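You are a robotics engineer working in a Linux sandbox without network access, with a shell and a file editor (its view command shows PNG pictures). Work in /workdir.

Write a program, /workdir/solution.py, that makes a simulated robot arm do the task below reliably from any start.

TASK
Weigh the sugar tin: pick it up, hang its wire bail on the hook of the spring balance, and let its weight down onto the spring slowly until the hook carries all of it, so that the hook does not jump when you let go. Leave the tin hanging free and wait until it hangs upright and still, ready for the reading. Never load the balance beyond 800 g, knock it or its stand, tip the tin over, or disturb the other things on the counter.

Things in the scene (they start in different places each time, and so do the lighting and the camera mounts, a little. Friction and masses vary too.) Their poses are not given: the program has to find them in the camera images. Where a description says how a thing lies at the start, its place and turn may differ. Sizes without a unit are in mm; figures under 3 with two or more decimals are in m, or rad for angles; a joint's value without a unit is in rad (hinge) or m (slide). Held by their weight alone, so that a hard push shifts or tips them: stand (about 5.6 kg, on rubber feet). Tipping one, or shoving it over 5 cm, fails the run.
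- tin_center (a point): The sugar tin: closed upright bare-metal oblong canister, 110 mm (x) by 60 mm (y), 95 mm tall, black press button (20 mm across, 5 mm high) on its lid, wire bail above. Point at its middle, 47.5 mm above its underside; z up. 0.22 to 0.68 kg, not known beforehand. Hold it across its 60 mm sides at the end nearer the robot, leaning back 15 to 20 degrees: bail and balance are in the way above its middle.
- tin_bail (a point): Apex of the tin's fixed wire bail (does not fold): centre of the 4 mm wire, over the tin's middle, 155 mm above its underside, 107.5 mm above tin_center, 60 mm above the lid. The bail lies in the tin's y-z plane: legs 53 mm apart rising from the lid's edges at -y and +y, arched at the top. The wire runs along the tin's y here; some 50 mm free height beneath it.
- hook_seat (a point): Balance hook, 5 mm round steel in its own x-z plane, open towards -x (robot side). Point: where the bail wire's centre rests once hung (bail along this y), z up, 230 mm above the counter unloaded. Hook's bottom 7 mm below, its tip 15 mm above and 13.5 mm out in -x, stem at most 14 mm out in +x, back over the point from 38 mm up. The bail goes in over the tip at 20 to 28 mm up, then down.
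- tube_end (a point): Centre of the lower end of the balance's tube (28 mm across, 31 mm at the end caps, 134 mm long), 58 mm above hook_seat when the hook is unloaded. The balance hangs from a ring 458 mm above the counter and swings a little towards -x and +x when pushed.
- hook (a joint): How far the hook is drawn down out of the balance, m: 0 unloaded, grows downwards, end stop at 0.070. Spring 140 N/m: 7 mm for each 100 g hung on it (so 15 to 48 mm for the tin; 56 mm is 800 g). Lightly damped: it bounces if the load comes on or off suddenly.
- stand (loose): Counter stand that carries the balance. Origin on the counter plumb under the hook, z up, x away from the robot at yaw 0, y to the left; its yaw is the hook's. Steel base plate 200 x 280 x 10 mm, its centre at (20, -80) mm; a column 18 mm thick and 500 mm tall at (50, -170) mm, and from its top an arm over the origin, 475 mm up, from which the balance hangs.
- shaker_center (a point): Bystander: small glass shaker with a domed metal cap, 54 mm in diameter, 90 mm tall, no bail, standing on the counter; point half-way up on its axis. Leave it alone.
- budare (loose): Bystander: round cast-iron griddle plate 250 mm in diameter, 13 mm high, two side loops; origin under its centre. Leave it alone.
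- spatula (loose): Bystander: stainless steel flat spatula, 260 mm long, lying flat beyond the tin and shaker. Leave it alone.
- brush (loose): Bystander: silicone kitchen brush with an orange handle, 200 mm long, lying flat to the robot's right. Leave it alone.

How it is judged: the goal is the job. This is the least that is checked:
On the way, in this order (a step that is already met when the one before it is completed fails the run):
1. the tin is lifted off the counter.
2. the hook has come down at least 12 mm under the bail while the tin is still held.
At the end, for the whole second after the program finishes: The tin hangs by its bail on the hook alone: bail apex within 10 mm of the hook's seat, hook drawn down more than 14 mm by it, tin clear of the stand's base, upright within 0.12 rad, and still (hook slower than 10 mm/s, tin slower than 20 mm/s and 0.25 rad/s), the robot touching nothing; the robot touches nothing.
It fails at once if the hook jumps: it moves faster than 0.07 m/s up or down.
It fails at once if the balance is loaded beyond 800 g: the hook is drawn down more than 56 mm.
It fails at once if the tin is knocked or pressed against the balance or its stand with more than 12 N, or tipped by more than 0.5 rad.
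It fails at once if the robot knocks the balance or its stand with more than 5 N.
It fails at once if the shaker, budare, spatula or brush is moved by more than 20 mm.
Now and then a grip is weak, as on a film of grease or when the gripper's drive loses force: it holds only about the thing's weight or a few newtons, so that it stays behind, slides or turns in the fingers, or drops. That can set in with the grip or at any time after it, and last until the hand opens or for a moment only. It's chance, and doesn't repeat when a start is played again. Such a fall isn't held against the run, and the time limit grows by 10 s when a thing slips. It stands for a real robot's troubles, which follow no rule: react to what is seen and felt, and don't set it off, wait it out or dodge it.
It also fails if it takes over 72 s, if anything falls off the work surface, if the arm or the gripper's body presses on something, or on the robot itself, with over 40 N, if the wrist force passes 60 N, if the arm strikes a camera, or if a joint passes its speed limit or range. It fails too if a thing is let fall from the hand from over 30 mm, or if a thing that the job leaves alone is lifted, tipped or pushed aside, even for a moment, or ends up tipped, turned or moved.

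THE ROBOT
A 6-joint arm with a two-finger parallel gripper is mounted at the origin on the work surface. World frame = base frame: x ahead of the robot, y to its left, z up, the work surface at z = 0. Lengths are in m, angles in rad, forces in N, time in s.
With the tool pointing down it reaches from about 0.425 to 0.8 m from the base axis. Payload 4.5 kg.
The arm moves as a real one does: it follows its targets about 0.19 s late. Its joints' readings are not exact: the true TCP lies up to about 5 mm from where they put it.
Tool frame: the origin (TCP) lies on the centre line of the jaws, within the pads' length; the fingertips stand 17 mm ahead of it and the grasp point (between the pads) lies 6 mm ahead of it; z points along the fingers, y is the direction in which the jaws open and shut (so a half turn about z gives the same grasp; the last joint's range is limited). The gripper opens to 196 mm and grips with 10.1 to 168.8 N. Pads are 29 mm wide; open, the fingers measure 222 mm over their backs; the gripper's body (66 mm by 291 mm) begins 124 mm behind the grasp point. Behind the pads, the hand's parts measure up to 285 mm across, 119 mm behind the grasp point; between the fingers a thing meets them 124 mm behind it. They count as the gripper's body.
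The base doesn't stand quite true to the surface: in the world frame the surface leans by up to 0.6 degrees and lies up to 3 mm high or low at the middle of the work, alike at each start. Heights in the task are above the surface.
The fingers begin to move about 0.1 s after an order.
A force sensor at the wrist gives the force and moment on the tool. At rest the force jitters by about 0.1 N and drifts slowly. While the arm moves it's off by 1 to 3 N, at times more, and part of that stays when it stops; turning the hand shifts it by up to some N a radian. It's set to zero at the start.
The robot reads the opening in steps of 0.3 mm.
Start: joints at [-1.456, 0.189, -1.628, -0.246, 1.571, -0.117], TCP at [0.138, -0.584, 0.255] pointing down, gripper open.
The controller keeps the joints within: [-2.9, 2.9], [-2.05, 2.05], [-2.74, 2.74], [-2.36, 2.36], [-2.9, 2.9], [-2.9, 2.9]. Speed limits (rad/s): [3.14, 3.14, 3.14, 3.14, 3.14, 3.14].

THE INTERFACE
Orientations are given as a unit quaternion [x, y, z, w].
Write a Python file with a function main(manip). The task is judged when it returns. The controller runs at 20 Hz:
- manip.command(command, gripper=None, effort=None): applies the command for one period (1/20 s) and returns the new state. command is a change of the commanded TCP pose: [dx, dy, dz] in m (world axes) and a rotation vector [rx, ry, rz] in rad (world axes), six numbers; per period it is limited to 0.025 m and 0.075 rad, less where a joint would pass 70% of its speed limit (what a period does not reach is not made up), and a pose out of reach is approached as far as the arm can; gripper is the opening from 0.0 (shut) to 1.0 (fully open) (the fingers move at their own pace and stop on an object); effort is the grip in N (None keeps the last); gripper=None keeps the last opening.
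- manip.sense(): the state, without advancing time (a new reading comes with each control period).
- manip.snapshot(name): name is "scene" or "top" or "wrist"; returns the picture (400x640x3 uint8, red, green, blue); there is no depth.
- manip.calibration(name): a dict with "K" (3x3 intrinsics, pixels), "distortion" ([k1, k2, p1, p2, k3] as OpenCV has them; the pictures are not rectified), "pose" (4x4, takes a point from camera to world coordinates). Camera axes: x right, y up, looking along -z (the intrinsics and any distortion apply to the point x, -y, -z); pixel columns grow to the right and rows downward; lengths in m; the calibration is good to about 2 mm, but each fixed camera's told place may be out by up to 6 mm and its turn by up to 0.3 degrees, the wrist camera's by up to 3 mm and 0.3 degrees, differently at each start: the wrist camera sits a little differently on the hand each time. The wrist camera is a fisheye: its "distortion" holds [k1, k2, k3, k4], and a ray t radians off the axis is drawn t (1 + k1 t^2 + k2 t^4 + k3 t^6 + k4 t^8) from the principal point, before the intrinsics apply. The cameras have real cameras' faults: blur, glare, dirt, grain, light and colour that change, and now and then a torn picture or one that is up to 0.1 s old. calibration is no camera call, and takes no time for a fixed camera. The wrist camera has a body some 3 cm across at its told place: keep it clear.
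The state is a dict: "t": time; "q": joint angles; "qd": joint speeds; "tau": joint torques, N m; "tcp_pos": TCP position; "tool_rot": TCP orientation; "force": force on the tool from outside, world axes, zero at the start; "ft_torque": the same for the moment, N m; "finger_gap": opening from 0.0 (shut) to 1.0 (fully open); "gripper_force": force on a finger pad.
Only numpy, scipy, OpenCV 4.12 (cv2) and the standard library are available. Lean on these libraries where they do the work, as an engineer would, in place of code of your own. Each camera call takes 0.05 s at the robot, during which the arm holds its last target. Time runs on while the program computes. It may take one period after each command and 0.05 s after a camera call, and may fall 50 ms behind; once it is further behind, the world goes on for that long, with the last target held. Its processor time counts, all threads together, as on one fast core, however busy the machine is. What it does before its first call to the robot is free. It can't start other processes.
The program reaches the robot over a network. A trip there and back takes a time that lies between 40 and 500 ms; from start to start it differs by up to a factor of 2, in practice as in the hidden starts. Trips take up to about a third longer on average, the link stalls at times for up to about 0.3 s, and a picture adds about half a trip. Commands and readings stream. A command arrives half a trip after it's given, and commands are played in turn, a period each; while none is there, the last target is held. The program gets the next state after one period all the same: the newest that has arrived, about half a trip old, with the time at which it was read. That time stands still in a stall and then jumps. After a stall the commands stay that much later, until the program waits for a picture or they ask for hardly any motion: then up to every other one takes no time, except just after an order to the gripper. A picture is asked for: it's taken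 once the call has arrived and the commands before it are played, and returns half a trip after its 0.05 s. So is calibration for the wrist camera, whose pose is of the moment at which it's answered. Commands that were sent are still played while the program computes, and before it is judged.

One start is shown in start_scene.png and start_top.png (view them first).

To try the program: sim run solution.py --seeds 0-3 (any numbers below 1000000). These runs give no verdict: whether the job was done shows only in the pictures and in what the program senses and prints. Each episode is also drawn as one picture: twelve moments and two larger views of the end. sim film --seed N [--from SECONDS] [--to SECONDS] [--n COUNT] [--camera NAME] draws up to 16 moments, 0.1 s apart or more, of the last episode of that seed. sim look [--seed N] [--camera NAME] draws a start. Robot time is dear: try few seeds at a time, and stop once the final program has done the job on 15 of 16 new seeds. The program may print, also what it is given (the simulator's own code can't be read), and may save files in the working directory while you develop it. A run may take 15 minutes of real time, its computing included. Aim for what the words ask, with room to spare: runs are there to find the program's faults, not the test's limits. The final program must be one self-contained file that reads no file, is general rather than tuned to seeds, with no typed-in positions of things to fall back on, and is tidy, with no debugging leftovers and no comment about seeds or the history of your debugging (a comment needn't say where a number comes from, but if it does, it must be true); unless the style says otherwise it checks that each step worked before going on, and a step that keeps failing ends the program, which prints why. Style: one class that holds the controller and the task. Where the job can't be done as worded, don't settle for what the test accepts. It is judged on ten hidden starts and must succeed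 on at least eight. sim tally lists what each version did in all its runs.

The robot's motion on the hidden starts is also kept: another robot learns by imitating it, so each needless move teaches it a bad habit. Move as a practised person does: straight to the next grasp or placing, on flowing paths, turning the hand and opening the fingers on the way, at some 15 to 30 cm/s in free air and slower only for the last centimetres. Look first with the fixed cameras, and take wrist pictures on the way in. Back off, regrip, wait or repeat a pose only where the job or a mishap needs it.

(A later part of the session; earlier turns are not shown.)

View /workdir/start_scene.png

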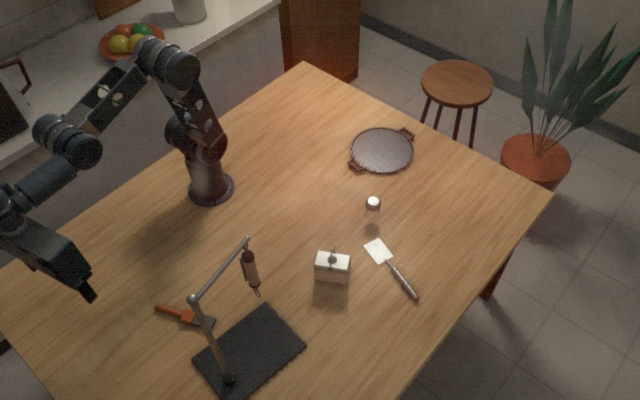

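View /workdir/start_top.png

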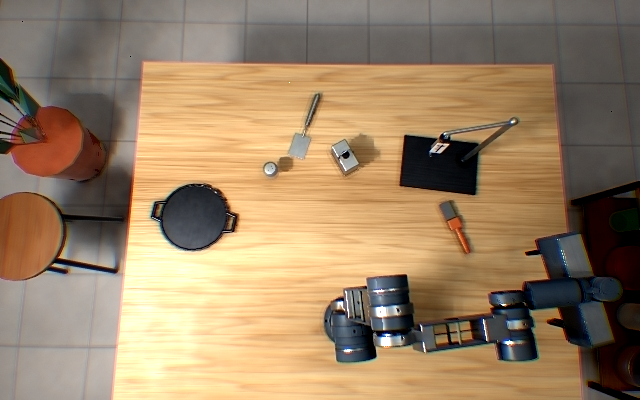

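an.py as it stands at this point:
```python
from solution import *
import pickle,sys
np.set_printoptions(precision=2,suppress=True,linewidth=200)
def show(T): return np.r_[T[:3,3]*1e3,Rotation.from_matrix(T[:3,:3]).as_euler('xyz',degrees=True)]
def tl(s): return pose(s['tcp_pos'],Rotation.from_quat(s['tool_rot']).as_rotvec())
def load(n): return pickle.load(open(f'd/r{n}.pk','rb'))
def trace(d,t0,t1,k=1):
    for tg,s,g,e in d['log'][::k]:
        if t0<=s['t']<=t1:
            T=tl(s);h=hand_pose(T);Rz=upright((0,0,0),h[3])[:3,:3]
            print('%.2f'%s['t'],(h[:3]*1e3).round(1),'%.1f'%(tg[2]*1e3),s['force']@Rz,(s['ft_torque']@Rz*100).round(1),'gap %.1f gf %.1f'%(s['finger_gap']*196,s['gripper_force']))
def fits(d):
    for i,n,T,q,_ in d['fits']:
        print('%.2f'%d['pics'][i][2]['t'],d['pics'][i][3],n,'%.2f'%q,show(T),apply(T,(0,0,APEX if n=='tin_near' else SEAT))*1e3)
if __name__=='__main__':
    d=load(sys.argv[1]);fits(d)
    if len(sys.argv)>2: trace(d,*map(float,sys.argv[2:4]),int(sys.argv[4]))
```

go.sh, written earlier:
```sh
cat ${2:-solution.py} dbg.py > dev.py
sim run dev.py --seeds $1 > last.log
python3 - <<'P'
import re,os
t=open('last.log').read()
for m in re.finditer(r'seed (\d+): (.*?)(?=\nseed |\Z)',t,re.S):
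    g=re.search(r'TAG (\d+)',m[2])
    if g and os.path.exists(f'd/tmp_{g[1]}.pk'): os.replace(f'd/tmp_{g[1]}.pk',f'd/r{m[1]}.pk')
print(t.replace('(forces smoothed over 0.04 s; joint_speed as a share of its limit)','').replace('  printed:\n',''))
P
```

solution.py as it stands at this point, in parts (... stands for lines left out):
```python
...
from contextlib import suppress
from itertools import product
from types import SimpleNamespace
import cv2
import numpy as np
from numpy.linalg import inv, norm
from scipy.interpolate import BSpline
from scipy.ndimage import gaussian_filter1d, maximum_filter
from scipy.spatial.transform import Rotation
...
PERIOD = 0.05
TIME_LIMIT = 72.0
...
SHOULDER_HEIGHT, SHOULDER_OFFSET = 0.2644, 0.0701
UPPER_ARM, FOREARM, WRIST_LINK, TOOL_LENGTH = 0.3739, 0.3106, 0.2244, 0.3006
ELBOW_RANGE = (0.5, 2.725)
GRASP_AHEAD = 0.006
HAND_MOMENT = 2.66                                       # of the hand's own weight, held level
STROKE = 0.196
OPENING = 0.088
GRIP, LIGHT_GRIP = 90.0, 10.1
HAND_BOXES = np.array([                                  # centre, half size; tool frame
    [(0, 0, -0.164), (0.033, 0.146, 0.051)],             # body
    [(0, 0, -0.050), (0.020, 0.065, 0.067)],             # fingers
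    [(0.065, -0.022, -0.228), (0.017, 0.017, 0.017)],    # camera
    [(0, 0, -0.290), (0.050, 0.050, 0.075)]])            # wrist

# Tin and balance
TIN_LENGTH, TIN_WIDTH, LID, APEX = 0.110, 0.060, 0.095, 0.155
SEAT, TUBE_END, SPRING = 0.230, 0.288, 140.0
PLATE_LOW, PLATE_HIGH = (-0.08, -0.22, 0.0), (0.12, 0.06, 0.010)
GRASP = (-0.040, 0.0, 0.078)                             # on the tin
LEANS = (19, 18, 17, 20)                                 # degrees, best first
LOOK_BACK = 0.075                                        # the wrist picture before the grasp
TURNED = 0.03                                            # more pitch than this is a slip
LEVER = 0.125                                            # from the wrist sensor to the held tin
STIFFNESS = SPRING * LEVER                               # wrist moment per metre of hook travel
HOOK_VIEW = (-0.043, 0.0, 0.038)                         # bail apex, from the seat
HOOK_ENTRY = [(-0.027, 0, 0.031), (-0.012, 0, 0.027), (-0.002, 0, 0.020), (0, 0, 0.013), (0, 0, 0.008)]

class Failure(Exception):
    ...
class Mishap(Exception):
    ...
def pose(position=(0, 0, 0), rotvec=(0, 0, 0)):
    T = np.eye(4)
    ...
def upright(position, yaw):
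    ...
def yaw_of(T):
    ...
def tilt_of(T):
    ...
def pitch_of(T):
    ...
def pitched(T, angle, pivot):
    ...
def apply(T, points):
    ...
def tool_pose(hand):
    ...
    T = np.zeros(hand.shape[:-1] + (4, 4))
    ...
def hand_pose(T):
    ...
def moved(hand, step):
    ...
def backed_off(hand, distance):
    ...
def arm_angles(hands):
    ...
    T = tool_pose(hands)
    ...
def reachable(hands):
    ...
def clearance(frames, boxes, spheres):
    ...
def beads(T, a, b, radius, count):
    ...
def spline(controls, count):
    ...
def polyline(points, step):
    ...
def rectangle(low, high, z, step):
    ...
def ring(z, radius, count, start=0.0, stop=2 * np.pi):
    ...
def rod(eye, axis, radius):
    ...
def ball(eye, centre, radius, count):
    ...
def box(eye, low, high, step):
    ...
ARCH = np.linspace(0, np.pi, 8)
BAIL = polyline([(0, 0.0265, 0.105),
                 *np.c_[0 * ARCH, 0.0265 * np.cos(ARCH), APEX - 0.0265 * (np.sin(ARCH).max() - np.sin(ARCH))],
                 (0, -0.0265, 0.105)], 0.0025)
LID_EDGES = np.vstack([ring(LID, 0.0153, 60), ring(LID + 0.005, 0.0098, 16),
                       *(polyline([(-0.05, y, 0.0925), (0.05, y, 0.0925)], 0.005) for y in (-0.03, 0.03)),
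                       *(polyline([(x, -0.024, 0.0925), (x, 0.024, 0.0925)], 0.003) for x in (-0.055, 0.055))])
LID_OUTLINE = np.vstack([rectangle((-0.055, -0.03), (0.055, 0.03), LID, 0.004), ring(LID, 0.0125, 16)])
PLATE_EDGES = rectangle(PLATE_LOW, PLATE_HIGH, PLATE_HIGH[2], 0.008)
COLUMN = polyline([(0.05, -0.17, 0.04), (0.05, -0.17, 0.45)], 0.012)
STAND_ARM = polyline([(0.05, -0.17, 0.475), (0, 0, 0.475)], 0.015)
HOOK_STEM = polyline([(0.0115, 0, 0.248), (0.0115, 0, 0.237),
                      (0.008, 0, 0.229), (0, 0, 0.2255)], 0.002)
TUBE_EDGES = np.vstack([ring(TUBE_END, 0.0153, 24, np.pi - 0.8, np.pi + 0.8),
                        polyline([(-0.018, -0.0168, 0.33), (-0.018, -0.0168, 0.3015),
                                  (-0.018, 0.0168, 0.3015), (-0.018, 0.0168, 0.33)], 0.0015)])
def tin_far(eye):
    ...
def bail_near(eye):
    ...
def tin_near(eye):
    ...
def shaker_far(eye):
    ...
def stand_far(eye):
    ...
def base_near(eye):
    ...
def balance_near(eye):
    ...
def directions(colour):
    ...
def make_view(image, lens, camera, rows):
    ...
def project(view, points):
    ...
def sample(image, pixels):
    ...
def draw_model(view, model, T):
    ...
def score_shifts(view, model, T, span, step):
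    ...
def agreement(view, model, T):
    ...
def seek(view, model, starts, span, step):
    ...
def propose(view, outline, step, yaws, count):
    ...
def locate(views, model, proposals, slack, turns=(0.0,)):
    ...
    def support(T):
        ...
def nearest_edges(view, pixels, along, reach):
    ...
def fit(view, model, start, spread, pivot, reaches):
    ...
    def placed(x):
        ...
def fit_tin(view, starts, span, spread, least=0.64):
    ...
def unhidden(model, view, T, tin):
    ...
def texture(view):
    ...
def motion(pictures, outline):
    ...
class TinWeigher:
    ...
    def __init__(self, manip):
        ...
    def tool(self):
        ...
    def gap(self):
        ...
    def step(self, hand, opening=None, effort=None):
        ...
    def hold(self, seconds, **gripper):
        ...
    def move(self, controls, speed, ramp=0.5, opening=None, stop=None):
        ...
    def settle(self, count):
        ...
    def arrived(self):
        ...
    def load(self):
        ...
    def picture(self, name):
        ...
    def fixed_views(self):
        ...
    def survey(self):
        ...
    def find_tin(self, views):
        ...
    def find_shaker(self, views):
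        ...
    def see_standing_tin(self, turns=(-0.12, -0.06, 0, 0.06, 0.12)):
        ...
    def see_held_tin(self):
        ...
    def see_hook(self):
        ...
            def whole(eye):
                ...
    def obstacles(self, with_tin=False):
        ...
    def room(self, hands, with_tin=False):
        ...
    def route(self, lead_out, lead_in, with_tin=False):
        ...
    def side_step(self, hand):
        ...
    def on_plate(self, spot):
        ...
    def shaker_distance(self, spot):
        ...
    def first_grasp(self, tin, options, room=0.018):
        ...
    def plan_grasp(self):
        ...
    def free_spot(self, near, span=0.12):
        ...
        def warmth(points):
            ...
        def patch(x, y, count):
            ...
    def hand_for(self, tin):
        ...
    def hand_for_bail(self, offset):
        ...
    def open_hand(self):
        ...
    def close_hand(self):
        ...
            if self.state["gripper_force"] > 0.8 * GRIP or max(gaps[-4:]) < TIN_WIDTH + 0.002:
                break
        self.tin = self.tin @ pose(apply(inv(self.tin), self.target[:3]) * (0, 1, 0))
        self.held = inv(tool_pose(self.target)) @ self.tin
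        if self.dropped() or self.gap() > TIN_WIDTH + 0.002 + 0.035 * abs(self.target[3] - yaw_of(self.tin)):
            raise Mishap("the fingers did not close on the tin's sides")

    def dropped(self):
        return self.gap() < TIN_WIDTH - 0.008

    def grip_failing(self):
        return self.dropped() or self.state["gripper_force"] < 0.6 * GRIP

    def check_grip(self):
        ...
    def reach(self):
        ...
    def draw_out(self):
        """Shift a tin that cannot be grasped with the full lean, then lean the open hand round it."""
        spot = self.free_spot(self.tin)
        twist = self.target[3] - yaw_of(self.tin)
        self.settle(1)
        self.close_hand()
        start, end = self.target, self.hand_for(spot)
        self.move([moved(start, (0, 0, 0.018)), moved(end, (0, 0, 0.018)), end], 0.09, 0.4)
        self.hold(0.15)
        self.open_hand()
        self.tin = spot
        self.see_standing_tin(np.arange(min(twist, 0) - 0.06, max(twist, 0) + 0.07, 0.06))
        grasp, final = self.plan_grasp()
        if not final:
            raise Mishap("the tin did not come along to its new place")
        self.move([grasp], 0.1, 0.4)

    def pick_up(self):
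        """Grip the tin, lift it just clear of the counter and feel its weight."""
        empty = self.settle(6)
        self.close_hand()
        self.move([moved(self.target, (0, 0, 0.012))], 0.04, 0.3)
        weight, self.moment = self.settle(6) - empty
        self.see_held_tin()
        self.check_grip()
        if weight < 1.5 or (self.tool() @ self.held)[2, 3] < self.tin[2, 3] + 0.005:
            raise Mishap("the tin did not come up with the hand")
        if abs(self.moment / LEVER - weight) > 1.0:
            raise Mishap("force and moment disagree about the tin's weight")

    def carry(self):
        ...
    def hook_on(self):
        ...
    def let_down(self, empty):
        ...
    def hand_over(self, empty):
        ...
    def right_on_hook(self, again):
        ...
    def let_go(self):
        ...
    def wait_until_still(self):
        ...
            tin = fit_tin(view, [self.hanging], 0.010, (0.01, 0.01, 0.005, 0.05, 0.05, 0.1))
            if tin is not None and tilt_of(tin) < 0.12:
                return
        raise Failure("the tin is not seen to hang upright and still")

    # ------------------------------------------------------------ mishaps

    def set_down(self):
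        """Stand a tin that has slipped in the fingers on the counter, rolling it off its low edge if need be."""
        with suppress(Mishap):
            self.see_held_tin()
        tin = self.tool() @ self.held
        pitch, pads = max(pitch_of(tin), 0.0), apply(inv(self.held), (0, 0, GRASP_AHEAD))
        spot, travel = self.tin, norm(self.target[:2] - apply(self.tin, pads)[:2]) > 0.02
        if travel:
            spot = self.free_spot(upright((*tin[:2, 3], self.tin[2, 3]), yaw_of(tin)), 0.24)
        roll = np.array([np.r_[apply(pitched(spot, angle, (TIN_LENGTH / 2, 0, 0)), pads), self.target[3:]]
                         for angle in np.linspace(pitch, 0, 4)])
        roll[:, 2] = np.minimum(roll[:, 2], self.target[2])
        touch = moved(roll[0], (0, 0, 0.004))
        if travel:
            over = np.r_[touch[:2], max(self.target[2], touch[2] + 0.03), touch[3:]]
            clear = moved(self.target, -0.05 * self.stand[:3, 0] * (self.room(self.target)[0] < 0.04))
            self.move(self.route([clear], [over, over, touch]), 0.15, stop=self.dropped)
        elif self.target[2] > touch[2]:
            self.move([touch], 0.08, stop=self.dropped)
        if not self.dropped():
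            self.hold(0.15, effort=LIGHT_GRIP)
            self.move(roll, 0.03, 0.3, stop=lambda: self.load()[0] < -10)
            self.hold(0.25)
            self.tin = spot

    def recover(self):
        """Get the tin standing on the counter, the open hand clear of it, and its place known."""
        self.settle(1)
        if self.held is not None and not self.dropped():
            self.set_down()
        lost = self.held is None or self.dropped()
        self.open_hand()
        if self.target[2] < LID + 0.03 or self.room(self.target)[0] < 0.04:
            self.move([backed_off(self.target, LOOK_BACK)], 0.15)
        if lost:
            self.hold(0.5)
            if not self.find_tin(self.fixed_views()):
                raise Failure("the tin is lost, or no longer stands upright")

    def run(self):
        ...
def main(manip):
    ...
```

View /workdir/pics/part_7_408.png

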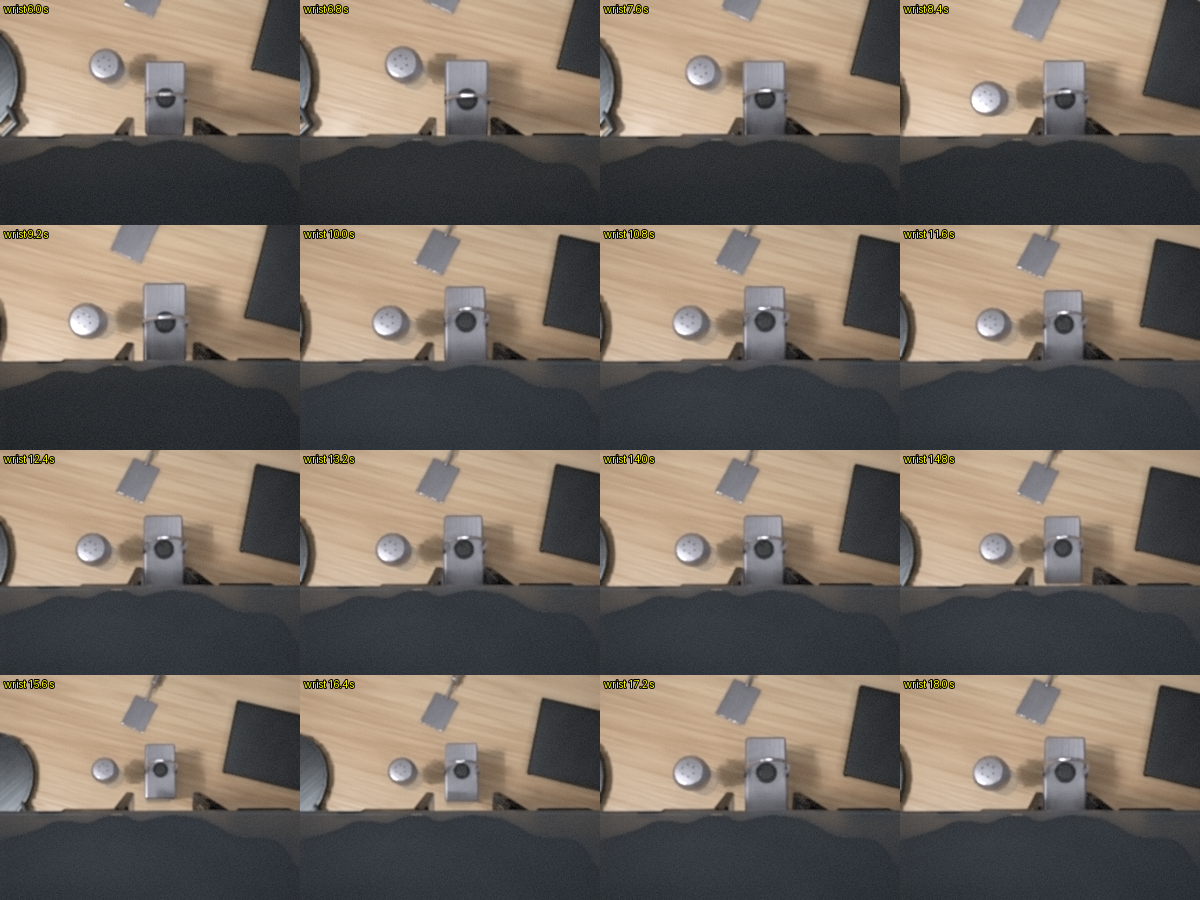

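```bash
cd /workdir && python3 - <<'P'
s=open('solution.py').read()
def rep(a,b):
    global s
    assert s.count(a)==1,a
    s=s.replace(a,b)
rep('''LOOK_BACK = 0.075 ''','''HOVER = (0, 0, 0.012)                                    # a lift just clear of the counter
LOOK_BACK = 0.075 ''')
rep('''        start, end = self.target, self.hand_for(spot)
        self.move([moved(start, (0, 0, 0.018)), moved(end, (0, 0, 0.018)), end], 0.09, 0.4)
        self.hold(0.15)
''','''        end = self.hand_for(spot)
        self.move([moved(self.target, HOVER), moved(end, HOVER)], 0.12, 0.3)
        self.ease_down([end])
''')
rep('''self.move([moved(self.target, (0, 0, 0.012))], 0.04, 0.3)''','''self.move([moved(self.target, HOVER)], 0.04, 0.3)''')
rep('''touch = moved(roll[0], (0, 0, 0.004))''','''touch = moved(roll[0], HOVER)''')
rep('''            self.hold(0.15, effort=LIGHT_GRIP)
            self.move(roll, 0.03, 0.3, stop=lambda: self.load()[0] < -10)
            self.hold(0.25)
''','''            self.ease_down(roll)
''')
rep('''    def dropped(self):
''','''    def ease_down(self, controls):
        """Lower the tin to the counter in the lightest grip, which yields if the tin sits lower than thought."""
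        self.hold(0.1, effort=LIGHT_GRIP)
        self.move(controls, 0.04, 0.3, stop=lambda: self.load()[0] < -10)
        self.hold(0.2)

    def dropped(self):
''')
i=s.index('    def set_down'); j=s.index('    def recover')
s=s[:i]+s[i:j].replace('touch','hover')+s[j:]
open('solution.py','w').write(s)
P
cat > inj8.py <<'P'

def INJ(s,g,e):
    # the jaws let go for a moment as the draw-out lifts, then bite again
    ev=[x for x in s.ev if x[0]=='draw_out']
    if len(ev)==1 and s.ev[-1][0]=='draw_out' and s.w.held is not None:
        s.k=getattr(s,'k',-1)+1
        if s.k<6: return .312,e
        if s.k==6: return 0.,e
    return g,e
P
bash go.sh 414 inj8.py; cp d/r414.pk d/r414i.pk; python3 an.py 414 6 10 1; bash go.sh 408,410; python3 an.py 408 6.5 10.5 2;  python3 an.py 410 6 10.5 2
```

```text
seed 414: ran (25.21 s, 1.72 s of it while the program computed)
  peaks : {'wrist_N': 20.22, 'joint_speed': 0.39}
    The tin hangs still on the balance; it weighs about 525 g.
    TAG 14456903 survey@0.0 reach@0.3 draw_out@5.6 pick_up@9.5 carry@12.2 hook_on@14.6 let_down@17.3 hand_over@19.8 right_on_hook@20.5 let_go@20.9 wait_until_still@22.4
seed 414 drawn, picture: /workdir/pics/film_104_414.png
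1 run

4.37 reach tin_near 0.70 [447.98  37.74  -1.54   0.04  -0.52   6.42] [446.6   37.48 153.45]
8.60 draw_out tin_near 0.91 [510.04  26.06  -0.77   0.11  -0.23   6.18] [509.46  25.71 154.23]
12.17 pick_up tin_near 0.79 [511.78  26.04   9.97   0.02  -0.31   6.1 ] [510.94  25.9  164.97]
15.31 hook_on tin_near 0.70 [ 613.41 -189.5   116.01   -0.06   -1.63   12.54] [ 609.06 -190.3   270.95]
15.52 hook_on tin_near 0.72 [ 613.51 -189.61  114.98   -0.04   -1.53   13.14] [ 609.46 -190.44  269.92]
15.52 hook_on <lambda> 0.78 [ 650.28 -171.23    1.35   -0.27   -0.17   11.76] [ 649.42 -170.32  231.35]
15.52 hook_on whole 0.70 [ 649.94 -170.24    2.92   -0.31    0.1    11.46] [ 650.09 -168.96  232.92]
20.63 right_on_hook tin_near 0.76 [ 654.47 -167.87   43.      0.01   -2.02   10.84] [ 649.1  -168.92  197.91]
20.85 right_on_hook tin_near 0.77 [ 654.38 -167.84   42.98    0.03   -1.99   10.8 ] [ 649.12 -168.92  197.89]
23.83 wait_until_still tin_near 0.89 [ 651.77 -169.08   39.8    -0.     -1.32   10.89] [ 648.25 -169.75  194.76]
6.00 [407.5  32.6  77.2] 76.5 [-0.46 -0.32  0.23] [ 4.  35.7  0.9] gap 87.9 gf 0.0
6.05 [407.5  32.6  77.2] 76.5 [-0.61 -0.47  0.33] [ 3.5 35.8  1.7] gap 87.9 gf 0.0
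6.09 [407.5  32.6  77.1] 76.5 [-0.53 -0.41  0.33] [ 4.  36.5  1.5] gap 87.9 gf 0.0
6.15 [407.5  32.6  77.1] 76.5 [-0.45 -0.43  0.26] [ 3.3 36.1  1.3] gap 87.9 gf 0.0
6.19 [407.5  32.7  77.1] 76.5 [-0.53 -0.55  0.21] [ 2.7 36.3  0.1] gap 86.4 gf 0.0
6.25 [407.5  32.7  77.1] 76.5 [-0.6  -0.5   0.15] [ 3.1 36.7  1. ] gap 77.6 gf 0.0
6.30 [407.5  32.7  77. ] 76.5 [-0.6  -0.53  0.16] [ 3.2 37.   0.7] gap 67.6 gf 0.0
6.35 [407.4  32.7  77. ] 76.5 [-0.44  1.98  0.35] [ 9.9 36.2 -1.6] gap 59.4 gf 90.1
6.39 [407.5  32.7  77. ] 76.5 [-0.65 -0.78  0.34] [-13.8  41.   -1.7] gap 59.4 gf 90.0
6.45 [407.5  32.7  77. ] 76.8 [-0.71 -0.8   0.33] [-12.9  42.3  -1.1] gap 59.4 gf 90.0
6.49 [407.4  32.7  77. ] 78.0 [-0.65 -0.73  0.25] [-12.6  42.3  -1.6] gap 59.4 gf 90.0
6.55 [407.4  32.8  77. ] 80.2 [ 0.03 -0.28  0.63] [ 5.5 29.2  1.2] gap 60.3 gf 0.0
6.60 [407.1  32.8  77. ] 82.4 [-0.92 -0.21 -0.51] [ 4.7 43.9  1.1] gap 60.9 gf 0.0
6.65 [407.3  32.8  77.5] 84.1 [-1.46  0.05 -0.6 ] [ 6.6 50.4  1.3] gap 60.9 gf 0.0
6.70 [408.8  32.6  78.8] 85.3 [-1.51 -0.17 -0.47] [ 5.6 52.   1.3] gap 61.3 gf 0.0
6.75 [411.7  32.3  80.5] 86.1 [-1.61 -0.12 -0.82] [21.4 66.   4.1] gap 61.3 gf 0.3
6.80 [415.6  31.9  82.4] 86.8 [-1.58  0.48 -0.5 ] [28.5 70.7  7. ] gap 61.3 gf 0.5
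6.84 [419.5  31.5  84. ] 87.3 [-1.82  1.49 -1.46] [-32.  125.5 -15. ] gap 59.7 gf 25.6
6.90 [425.1  30.7  85.2] 87.7 [-1.06 -1.05 -5.05] [ 3.8 77.9  1.1] gap 59.4 gf 90.0
6.95 [430.2  29.9  86.1] 88.0 [-0.33 -0.62 -5.13] [ 1.1 75.8  1.6] gap 59.4 gf 90.0
7.00 [435.6  29.1  86.9] 88.2 [-0.56 -1.08 -4.61] [ 2.  72.9  1.5] gap 59.4 gf 90.0
7.05 [441.1  28.3  87.5] 88.3 [-0.66 -0.61 -5.08] [ 1.1 72.   1.6] gap 59.4 gf 90.0
7.10 [446.7  27.6  87.9] 88.4 [-0.5  -1.55 -4.94] [ 1.6 71.6  1.5] gap 59.4 gf 90.0
7.14 [451.3  26.9  88.2] 88.4 [-0.64 -0.4  -5.07] [ 1.2 70.8  0.9] gap 59.4 gf 90.0
7.19 [456.8  26.1  88.4] 88.5 [ 0.82 -0.48 -5.69] [-0.  66.6  0.7] gap 59.4 gf 90.0
7.25 [462.9  25.2  88.7] 88.5 [ 0.74 -0.57 -6.15] [-0.4 61.   1. ] gap 59.4 gf 90.0
7.30 [467.5  24.5  88.8] 88.5 [ 0.84 -0.6  -5.92] [-2.5 55.6 -0.3] gap 59.4 gf 90.0
7.34 [470.6  24.   89. ] 88.5 [ 0.96 -0.58 -5.97] [-3.9 60.9 -0. ] gap 59.7 gf 10.1
7.40 [473.5  23.5  88.9] 88.5 [ 0.62 -0.37 -5.78] [-3.8 58.1 -0. ] gap 59.7 gf 10.1
7.45 [475.1  23.2  88.9] 88.4 [ 0.54 -0.81 -5.8 ] [-2.4 62.4  0.2] gap 59.7 gf 10.1
7.49 [475.8  23.1  88.9] 88.0 [ 0.38 -0.53 -5.69] [-0.9 65.7 -0. ] gap 59.7 gf 10.1
7.54 [476.4  22.9  88.8] 87.1 [-0.02 -0.39 -5.31] [ 0.3 68.4  0.1] gap 59.7 gf 10.1
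7.60 [476.7  22.9  88.6] 85.8 [-0.2  -0.57 -4.62] [-0.3 63.7  0.3] gap 59.7 gf 10.1
7.64 [476.6  22.8  88.1] 84.2 [-1.22 -0.39 -5.66] [ 3.5 81.6  0.7] gap 59.7 gf 10.1
7.69 [477.   22.8  87.7] 82.5 [-1.14  0.1  -5.5 ] [ 3.3 76.8  0.7] gap 59.7 gf 10.1
7.75 [477.7  22.7  87.1] 80.7 [-0.53 -0.3  -4.4 ] [ 0.8 63.7  0.6] gap 59.7 gf 10.1
7.80 [477.9  22.7  85.9] 79.1 [-0.19 -0.35 -5.3 ] [ 0.7 67.4  0.8] gap 59.7 gf 10.1
7.84 [477.8  22.6  84.7] 77.8 [-0.39 -0.23 -5.32] [ 0.8 71.   0.8] gap 59.7 gf 10.1
7.90 [478.8  22.6  83.9] 76.9 [-4.07  0.63 12.79] [ 27.5 109.9   6.7] gap 59.7 gf 10.1
7.95 [480.1  22.5  83.8] 76.5 [-5.37  0.5  19.32] [ 26.9 103.6   8.6] gap 59.7 gf 10.1
7.99 [480.7  22.5  83.3] 76.5 [-5.34  0.46 19.42] [ 32.4 101.7   8.2] gap 59.7 gf 10.1
8.05 [481.   22.5  82.4] 76.5 [-4.37  0.54 19.18] [29.5 68.5  8. ] gap 59.7 gf 10.1
8.05 [481.   22.5  82.4] 76.5 [-4.37  0.54 19.18] [29.5 68.5  8. ] gap 59.7 gf 10.1
8.14 [481.2  22.5  81.5] 76.5 [-3.99  0.86 19.34] [29.5 57.2  7.8] gap 59.7 gf 10.1
8.20 [481.3  22.5  81.2] 76.5 [-4.04  0.86 19.44] [30.7 56.2  7.7] gap 59.7 gf 10.1
8.25 [481.3  22.5  81.1] 76.5 [-4.04  0.73 19.52] [30.5 55.7  7.9] gap 59.7 gf 10.1
8.30 [481.3  22.5  81.1] 76.5 [-4.01  0.6  19.49] [31.8 55.9  8.4] gap 59.7 gf 10.1
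8.35 [480.8  22.5  80.4] 76.5 [ 0.36 -1.06  0.52] [-0.3 31.5  0.1] gap 61.3 gf 0.0
8.40 [479.4  22.7  78.9] 76.5 [-0.68  0.14 -1.24] [ 4.3 47.   0.7] gap 68.8 gf 0.0
8.45 [478.7  22.8  78.3] 76.5 [-0.36 -0.35 -0.44] [ 3.7 42.5  0.2] gap 78.5 gf 0.0
8.72 [477.8  22.9  77.2] 76.5 [-0.42 -0.47 -0.34] [ 2.  38.3  0.6] gap 87.9 gf 0.0
8.78 [477.7  22.9  77.2] 76.5 [-0.34 -0.42 -0.31] [ 1.7 38.4  0.3] gap 87.9 gf 0.0
8.83 [477.6  22.8  77.1] 76.5 [-0.19 -0.49 -0.24] [ 1.5 36.9  0.1] gap 87.9 gf 0.0
8.88 [477.4  22.8  77. ] 76.5 [ 0.01 -0.81 -0.09] [ 2.  35.1  1.2] gap 87.9 gf 0.0
8.93 [477.1  22.8  76.7] 76.6 [ 0.   -0.8  -0.71] [ 3.5 37.1  0.4] gap 87.9 gf 0.0
8.97 [477.   22.5  76.7] 76.6 [ 0.64 -0.73 -0.71] [ 3.7 34.6  0. ] gap 87.9 gf 0.0
9.03 [476.9  22.2  76.9] 76.7 [ 0.6  -0.65 -0.29] [ 1.5 33.8  0.1] gap 87.9 gf 0.0
9.07 [476.7  22.2  76.9] 76.8 [ 0.66 -0.81 -0.43] [ 3.  35.6  0.2] gap 87.9 gf 0.0
9.13 [476.3  22.   76.8] 76.9 [ 0.68 -0.53 -0.45] [ 3.1 39.7  0.8] gap 87.9 gf 0.0
9.18 [475.8  21.9  76.7] 76.9 [ 0.24 -0.4  -0.2 ] [ 2.2 46.9 -0.8] gap 87.9 gf 0.0
9.23 [475.1  21.8  76.6] 77.0 [-0.22 -0.38 -0.22] [ 2.7 52.2  1.3] gap 87.9 gf 0.0
9.28 [474.6  21.6  76.6] 77.1 [ 0.23 -0.32 -0.36] [ 2.  57.9 -0.2] gap 87.9 gf 0.0
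9.32 [473.9  21.5  76.5] 77.1 [-0.02 -0.7  -0.53] [ 2.1 64.7 -1.2] gap 87.9 gf 0.0
9.38 [473.1  21.3  76.5] 77.2 [ 0.11 -0.4  -0.18] [ 1.4 71.9 -0.7] gap 87.9 gf 0.0
9.43 [472.4  21.1  76.5] 77.2 [-0.2  -0.57  0.09] [ 2.7 76.9 -1.7] gap 87.9 gf 0.0
9.47 [471.8  21.   76.6] 77.2 [-1.13 -0.43 -0.38] [ 2.2 81.5 -0.3] gap 87.9 gf 0.0
9.53 [471.1  20.9  76.7] 77.2 [-1.01 -0.24 -0.26] [ 2.1 86.4 -0.8] gap 87.9 gf 0.0
9.58 [470.6  20.9  76.8] 77.2 [-0.44 -0.39 -0.64] [ 2.  89.5 -1. ] gap 87.9 gf 0.0
9.63 [470.3  20.8  77. ] 77.2 [-0.53 -0.24 -0.65] [ 2.  90.  -0.9] gap 87.9 gf 0.0
9.68 [470.   20.8  77.1] 77.2 [-0.61 -0.62 -0.56] [ 2.2 89.8 -0.8] gap 87.9 gf 0.0
9.72 [469.9  20.8  77.2] 77.2 [-0.28 -0.65 -0.51] [ 2.3 91.  -0.9] gap 87.9 gf 0.0
9.78 [469.9  20.9  77.3] 77.2 [-0.23 -0.51 -0.41] [ 2.5 89.5 -1.3] gap 87.9 gf 0.0
9.82 [469.9  20.9  77.5] 77.2 [-0.27 -0.55 -0.48] [ 1.5 88.7 -1. ] gap 87.9 gf 0.0
9.87 [469.9  20.9  77.6] 77.2 [-0.16 -0.63 -0.51] [ 1.4 88.8 -0.2] gap 87.9 gf 0.0
9.93 [470.   21.   77.7] 77.2 [-0.02 -0.54 -0.58] [ 1.4 89.1 -0.5] gap 87.9 gf 0.0
9.97 [470.   21.   77.8] 77.2 [ 0.07 -0.6  -0.43] [ 1.6 88.9 -1.1] gap 87.9 gf 0.0
seed 408: ran (24.07 s, 1.08 s of it while the program computed)
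  peaks : {'wrist_N': 20.36, 'joint_speed': 0.4}
    The tin hangs still on the balance; it weighs about 363 g.
    TAG 15165175 survey@0.0 reach@0.5 draw_out@6.1 pick_up@9.9 carry@12.4 hook_on@14.8 let_down@17.2 hand_over@19.2 right_on_hook@19.8 let_go@20.0 wait_until_still@21.3
seed 410: ran (26.67 s, 1.29 s of it while the program computed)
  peaks : {'wrist_N': 7.58, 'joint_speed': 0.38}
    The tin hangs still on the balance; it weighs about 642 g.
    TAG 14902533 survey@0.0 reach@0.3 draw_out@6.5 pick_up@10.7 carry@13.0 hook_on@16.5 let_down@19.0 hand_over@21.8 right_on_hook@22.4 let_go@22.5 wait_until_still@23.8
seed 408 drawn, picture: /workdir/pics/film_106_408.png
seed 410 drawn, picture: /workdir/pics/film_106_410.png
2 run

4.85 reach tin_near 0.97 [446.93 146.8   -2.13   0.05  -0.33  15.82] [446.11 146.43 152.87]
9.03 draw_out tin_near 1.00 [497.85 138.42  -1.24  -0.01  -0.39  15.96] [496.82 138.16 153.76]
12.42 pick_up tin_near 0.99 [499.07 139.91   9.47   0.03  -0.39  15.33] [498.07 139.56 164.47]
15.57 hook_on tin_near 1.13 [598.79 -75.63 115.64  -0.11  -1.6    2.03] [594.46 -75.5  270.58]
15.57 hook_on <lambda> 0.86 [640.25 -65.62   1.98   0.18  -0.21   1.58] [639.41 -66.36 231.98]
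15.57 hook_on whole 0.69 [640.49 -65.16   2.47   0.06   0.01   1.3 ] [640.52 -65.41 232.47]
19.98 right_on_hook tin_near 1.11 [645.06 -65.75  52.38  -0.12  -1.74   1.33] [640.35 -65.54 207.31]
22.72 wait_until_still tin_near 1.11 [643.18 -65.61  53.6   -0.21  -1.74   0.95] [638.47 -65.13 208.53]
6.57 [408.1 135.3  76.6] 75.9 [0.06 0.24 0.27] [ 1.4 47.2 -0.5] gap 87.9 gf 0.0
6.67 [408.  135.3  76.5] 75.9 [0.02 0.13 0.3 ] [ 2.1 47.7 -0.4] gap 87.9 gf 0.0
6.78 [408.  135.3  76.5] 75.9 [ 0.2  -0.02  0.25] [ 1.9 47.2 -0.5] gap 84.3 gf 0.0
6.88 [408.  135.3  76.4] 75.9 [ 0.19 -0.01  0.23] [ 2.1 46.8 -0.7] gap 65.8 gf 0.0
6.97 [408.  135.1  76.4] 75.9 [0.18 0.47 0.68] [18.  48.4  5.1] gap 59.4 gf 89.8
7.08 [408.  135.1  76.4] 77.4 [-0.    0.43  0.92] [18.6 51.4  6.1] gap 59.4 gf 89.8
7.17 [408.  135.1  76.5] 82.2 [1.57 0.35 0.28] [12.3 19.6  1.9] gap 59.4 gf 89.8
7.28 [407.6 135.   76.9] 85.4 [-0.77  0.79 -3.56] [14.3 85.4  2.7] gap 59.4 gf 89.8
7.37 [410.9 134.3  79.6] 86.9 [-1.56  0.81 -3.84] [10.2 95.8  0.4] gap 59.4 gf 89.8
7.46 [418.5 133.1  83.2] 87.6 [-0.55  0.69 -4.22] [ 8.1 79.9  0.4] gap 59.4 gf 89.8
7.58 [430.6 130.9  86.9] 87.8 [-0.13 -0.29 -2.  ] [ 3.6 76.6 -0.3] gap 59.4 gf 89.8
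7.67 [441.  128.8  88.1] 87.9 [-0.09 -0.14 -2.91] [ 0.6 73.8 -0.6] gap 59.4 gf 89.8
7.77 [449.2 127.   88.5] 87.9 [ 1.04 -0.63 -3.34] [-4.2 65.  -2.1] gap 59.4 gf 89.8
7.88 [455.  125.8  88.5] 87.8 [ 0.95 -0.19 -3.9 ] [-1.5 77.9 -2.3] gap 59.7 gf 10.1
7.97 [456.9 125.5  88.5] 86.3 [ 0.44  0.04 -2.15] [ 0.5 64.4 -0.3] gap 59.7 gf 10.1
8.07 [457.6 125.3  88.3] 82.9 [-1.07  0.41  1.4 ] [ 2.1 54.1  0.1] gap 59.7 gf 10.1
8.18 [458.5 125.4  87.4] 79.0 [-0.54  0.11  2.02] [-1.8 45.6 -0.2] gap 59.7 gf 10.1
8.28 [458.8 125.4  84.8] 76.4 [-0.16 -0.07  1.3 ] [-3.6 48.4 -0.8] gap 59.7 gf 10.1
8.36 [458.5 125.3  81.7] 75.9 [-0.37  0.28  0.81] [-4.8 51.2 -1.7] gap 59.7 gf 10.1
8.47 [459.5 125.5  79.8] 75.9 [-3.96  0.96 17.46] [11.6 96.   3.2] gap 59.7 gf 10.1
8.57 [460.5 125.6  79.6] 75.9 [-4.89  1.09 20.17] [15.9 92.   6.2] gap 59.7 gf 10.1
8.68 [460.6 125.6  79.3] 75.9 [-5.    1.04 19.72] [16.8 89.4  6.4] gap 59.7 gf 10.1
8.77 [459.9 125.5  78.4] 75.9 [ 0.55 -0.1   0.03] [ 3.6 47.1 -0.6] gap 62.5 gf 0.0
9.18 [458.  125.4  76.4] 75.9 [ 0.06 -0.12  0.16] [ 1.5 47.7 -0.4] gap 87.9 gf 0.0
9.28 [458.  125.4  76.3] 75.9 [ 0.16 -0.08  0.27] [ 1.9 47.3 -0. ] gap 87.9 gf 0.0
9.37 [457.8 125.3  76.2] 76.0 [ 0.2  -0.06  0.08] [ 2.2 46.1 -0.3] gap 87.9 gf 0.0
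9.47 [457.9 125.1  76.3] 76.2 [ 0.53  0.14 -0.06] [ 0.7 46.5 -0.4] gap 87.9 gf 0.0
9.57 [458.2 125.3  76.4] 76.4 [0.65 0.13 0.71] [ 1.9 48.2 -0.6] gap 87.9 gf 0.0
9.67 [458.5 125.6  76.3] 76.6 [0.24 0.29 0.59] [ 2.3 56.4 -1. ] gap 87.9 gf 0.0
9.78 [458.8 126.   76.2] 76.7 [ 0.1  -0.01 -0.36] [ 3.1 69.3 -0.9] gap 87.9 gf 0.0
9.87 [458.9 126.2  76.3] 76.8 [-0.41  0.34 -0.33] [ 2.7 79.8 -1.2] gap 87.9 gf 0.0
9.97 [458.7 126.5  76.5] 76.8 [-0.83  0.05  0.12] [ 3.  87.6 -0.5] gap 87.9 gf 0.0
10.07 [458.6 126.5  76.7] 76.8 [-0.66 -0.08 -0.12] [ 2.8 89.9 -0.5] gap 87.9 gf 0.0
10.18 [458.7 126.7  77. ] 76.8 [-0.02  0.04  0.02] [ 2.6 88.2 -0.7] gap 87.9 gf 0.0
10.28 [458.8 126.7  77.2] 76.8 [ 0.21 -0.02  0.08] [ 2.5 87.6 -0.8] gap 87.9 gf 0.0
10.38 [458.8 126.8  77.3] 76.8 [0.16 0.01 0.  ] [ 3.  87.8 -0.3] gap 87.9 gf 0.0
10.46 [458.8 126.8  77.3] 76.8 [0.11 0.08 0.07] [ 2.4 88.6 -0.6] gap 87.9 gf 0.0
5.30 reach tin_near 1.01 [611.72 157.45  -2.33  -0.01  -0.59   3.63] [610.13 157.39 152.66]
9.75 draw_out tin_near 0.95 [710.81 166.55  -1.3   -0.01  -0.3    3.37] [709.99 166.53 153.7 ]
13.00 pick_up tin_near 0.92 [713.8  166.15   8.7    0.04  -1.11   3.86] [710.81 165.85 163.67]
17.44 hook_on tin_near 1.04 [472.67 -45.45 112.86   0.07  -1.34  13.57] [469.19 -46.49 267.82]
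17.44 hook_on <lambda> 0.86 [508.86 -38.33   0.54  -0.06  -0.33  14.17] [507.52 -38.42 230.53]
17.44 hook_on whole 0.66 [510.1  -38.38  -0.87  -0.31  -0.11  13.76] [509.39 -37.26 229.13]
22.52 right_on_hook tin_near 1.01 [512.6  -36.13  30.79   0.02  -1.33  13.23] [509.11 -37.01 185.75]
25.29 wait_until_still tin_near 1.10 [509.03 -38.36  32.47  -0.69  -0.83  13.01] [506.42 -37.05 187.44]
6.03 [567.8 155.4 136.2] 114.1 [ 0.23 -0.22 -0.16] [ 2.6 25.  -0.3] gap 87.9 gf 0.0
6.12 [568.1 155.2 126.1] 102.3 [-0.26 -0.06  0.28] [ 2.7 23.5  0.3] gap 87.9 gf 0.0
6.22 [568.6 154.9 114.5] 90.9 [-0.21 -0.18 -0.48] [ 1.9 21.7 -0.2] gap 87.9 gf 0.0
6.32 [569.2 154.7 102.9] 82.0 [ 0.32 -0.2  -0.29] [ 4.1 20.4 -0.1] gap 87.9 gf 0.0
6.41 [569.8 154.6  93. ] 77.2 [ 0.62  0.35 -0.06] [ 1.9 18.3 -0.1] gap 87.9 gf 0.0
6.52 [570.2 154.5  83.9] 75.7 [ 0.01 -0.17 -1.22] [ 2.5 19.3 -0.6] gap 87.9 gf 0.0
6.74 [570.9 154.5  77.1] 75.7 [-0.09 -0.04  0.19] [ 2.  20.5 -0.3] gap 87.9 gf 0.0
6.83 [571.  154.5  76.7] 75.7 [-0.09  0.06  0.22] [ 1.9 20.2  0. ] gap 87.9 gf 0.0
6.93 [571.  154.5  76.5] 75.7 [ 0.06 -0.    0.15] [ 1.3 20.3  0.2] gap 87.9 gf 0.0
7.03 [571.  154.5  76.4] 75.7 [-0.13 -0.03  0.22] [ 1.9 20.  -0.3] gap 87.9 gf 0.0
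7.13 [570.9 154.5  76.3] 75.7 [ 0.   -0.03  0.26] [ 1.9 20.  -0.2] gap 86.4 gf 0.0
7.23 [570.9 154.5  76.3] 75.7 [ 0.01 -0.03  0.39] [ 2.1 19.9 -0.9] gap 69.1 gf 0.0
7.33 [570.9 154.4  76.2] 75.7 [ 0.36  0.51 -0.28] [10.1 14.2  2.8] gap 59.4 gf 89.9
7.43 [570.9 154.4  76.3] 77.2 [ 0.38  0.57 -0.28] [9.8 7.  2.1] gap 59.4 gf 89.9
7.54 [570.9 154.4  76.2] 81.0 [-0.46  0.47  0.9 ] [ 6.1 20.   3.6] gap 59.4 gf 89.9
7.64 [572.  154.5  77.1] 83.6 [-1.92 -0.76 -6.73] [-2.1 95.1 -1.5] gap 59.4 gf 89.9
7.74 [578.9 155.2  80.4] 85.1 [-1.12  0.39 -6.21] [ 2.8 67.7  0.1] gap 59.4 gf 89.9
7.84 [589.1 156.2  83.3] 86.0 [-0.46 -0.09 -5.41] [ 2.6 57.  -0.9] gap 59.4 gf 89.9
7.93 [599.  157.2  84.8] 86.7 [-0.83 -0.2  -6.28] [ 0.5 58.6 -0.6] gap 59.4 gf 89.9
8.03 [610.1 158.3  85.8] 87.1 [-0.42 -0.04 -5.94] [ 3.6 55.  -1.1] gap 59.4 gf 89.9
8.13 [621.5 159.4  86.5] 87.4 [ 0.19  0.3  -6.22] [ 2.8 55.8 -0.7] gap 59.4 gf 89.9
8.23 [632.8 160.5  87. ] 87.6 [ 0.47  0.4  -6.77] [ 2.2 55.2 -0.4] gap 59.4 gf 89.9
8.33 [644.2 161.6  87.2] 87.7 [ 0.94  0.43 -5.53] [ 3.4 53.7 -0.1] gap 59.4 gf 89.9
8.43 [655.2 162.7  87.4] 87.7 [ 0.51  0.52 -5.78] [ 3.3 40.4  0. ] gap 59.4 gf 89.9
8.53 [663.5 163.5  87.5] 87.7 [ 1.9  -1.06 -5.24] [-9.1  1.2  7.3] gap 59.7 gf 10.0
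8.63 [668.2 164.   88.1] 87.6 [ 1.08  0.39 -4.02] [ 3.6 34.4 -0. ] gap 59.7 gf 10.1
8.74 [669.9 164.2  88. ] 86.1 [ 0.47  0.57 -4.22] [ 0.9 44.5 -0.9] gap 59.7 gf 10.1
8.83 [670.5 164.3  87.8] 82.7 [-0.78  0.33 -0.96] [-0.9 42.8 -0.9] gap 59.7 gf 10.1
8.93 [671.3 164.4  87. ] 78.8 [-1.4   0.59  0.76] [-3.9 42.  -1.8] gap 59.7 gf 10.1
9.03 [671.9 164.6  84.4] 76.2 [-0.82  0.15  0.84] [-2.1 35.2 -1.3] gap 59.7 gf 10.1
9.13 [671.3 164.5  80.4] 75.7 [-1.25  0.   -0.94] [-2.8 37.3 -1. ] gap 59.7 gf 10.1
9.24 [670.9 164.5  77.6] 75.7 [-0.99  0.41 -0.37] [-4.4 35.5 -0.9] gap 59.7 gf 10.1
9.33 [671.1 164.5  76.9] 75.7 [-1.85  0.38  2.25] [-13.   64.7  -3.9] gap 59.7 gf 10.1
9.44 [671.3 164.5  77. ] 75.7 [-2.08  0.1   3.69] [-24.4  74.8  -6.5] gap 59.7 gf 10.1
9.53 [671.1 164.6  76.6] 75.7 [0.32 0.46 0.14] [ 3.8 20.   0. ] gap 67.3 gf 0.0
9.88 [670.9 164.5  76.2] 75.7 [0.17 0.45 0.29] [ 3.4 20.1  0.2] gap 87.9 gf 0.0
9.98 [670.9 164.5  76.2] 75.7 [0.25 0.4  0.4 ] [ 3.5 18.5 -0.4] gap 87.9 gf 0.0
10.08 [670.8 164.5  76.1] 75.8 [0.53 0.58 0.38] [ 3.9 16.3  0.3] gap 87.9 gf 0.0
10.18 [670.7 164.5  75.4] 75.9 [0.96 0.48 0.36] [ 4.8 15.1  0.1] gap 87.9 gf 0.0
10.28 [670.8 164.1  74.9] 76.1 [0.73 0.29 0.71] [ 2.2 22.4 -0.3] gap 87.9 gf 0.0
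10.38 [671.1 163.7  75. ] 76.3 [ 0.71  0.28 -0.14] [ 2.1 36.  -0.3] gap 87.9 gf 0.0
10.48 [671.6 163.7  76.2] 76.5 [ 0.24 -0.2   0.96] [ 3.5 48.3 -0.1] gap 87.9 gf 0.0
```

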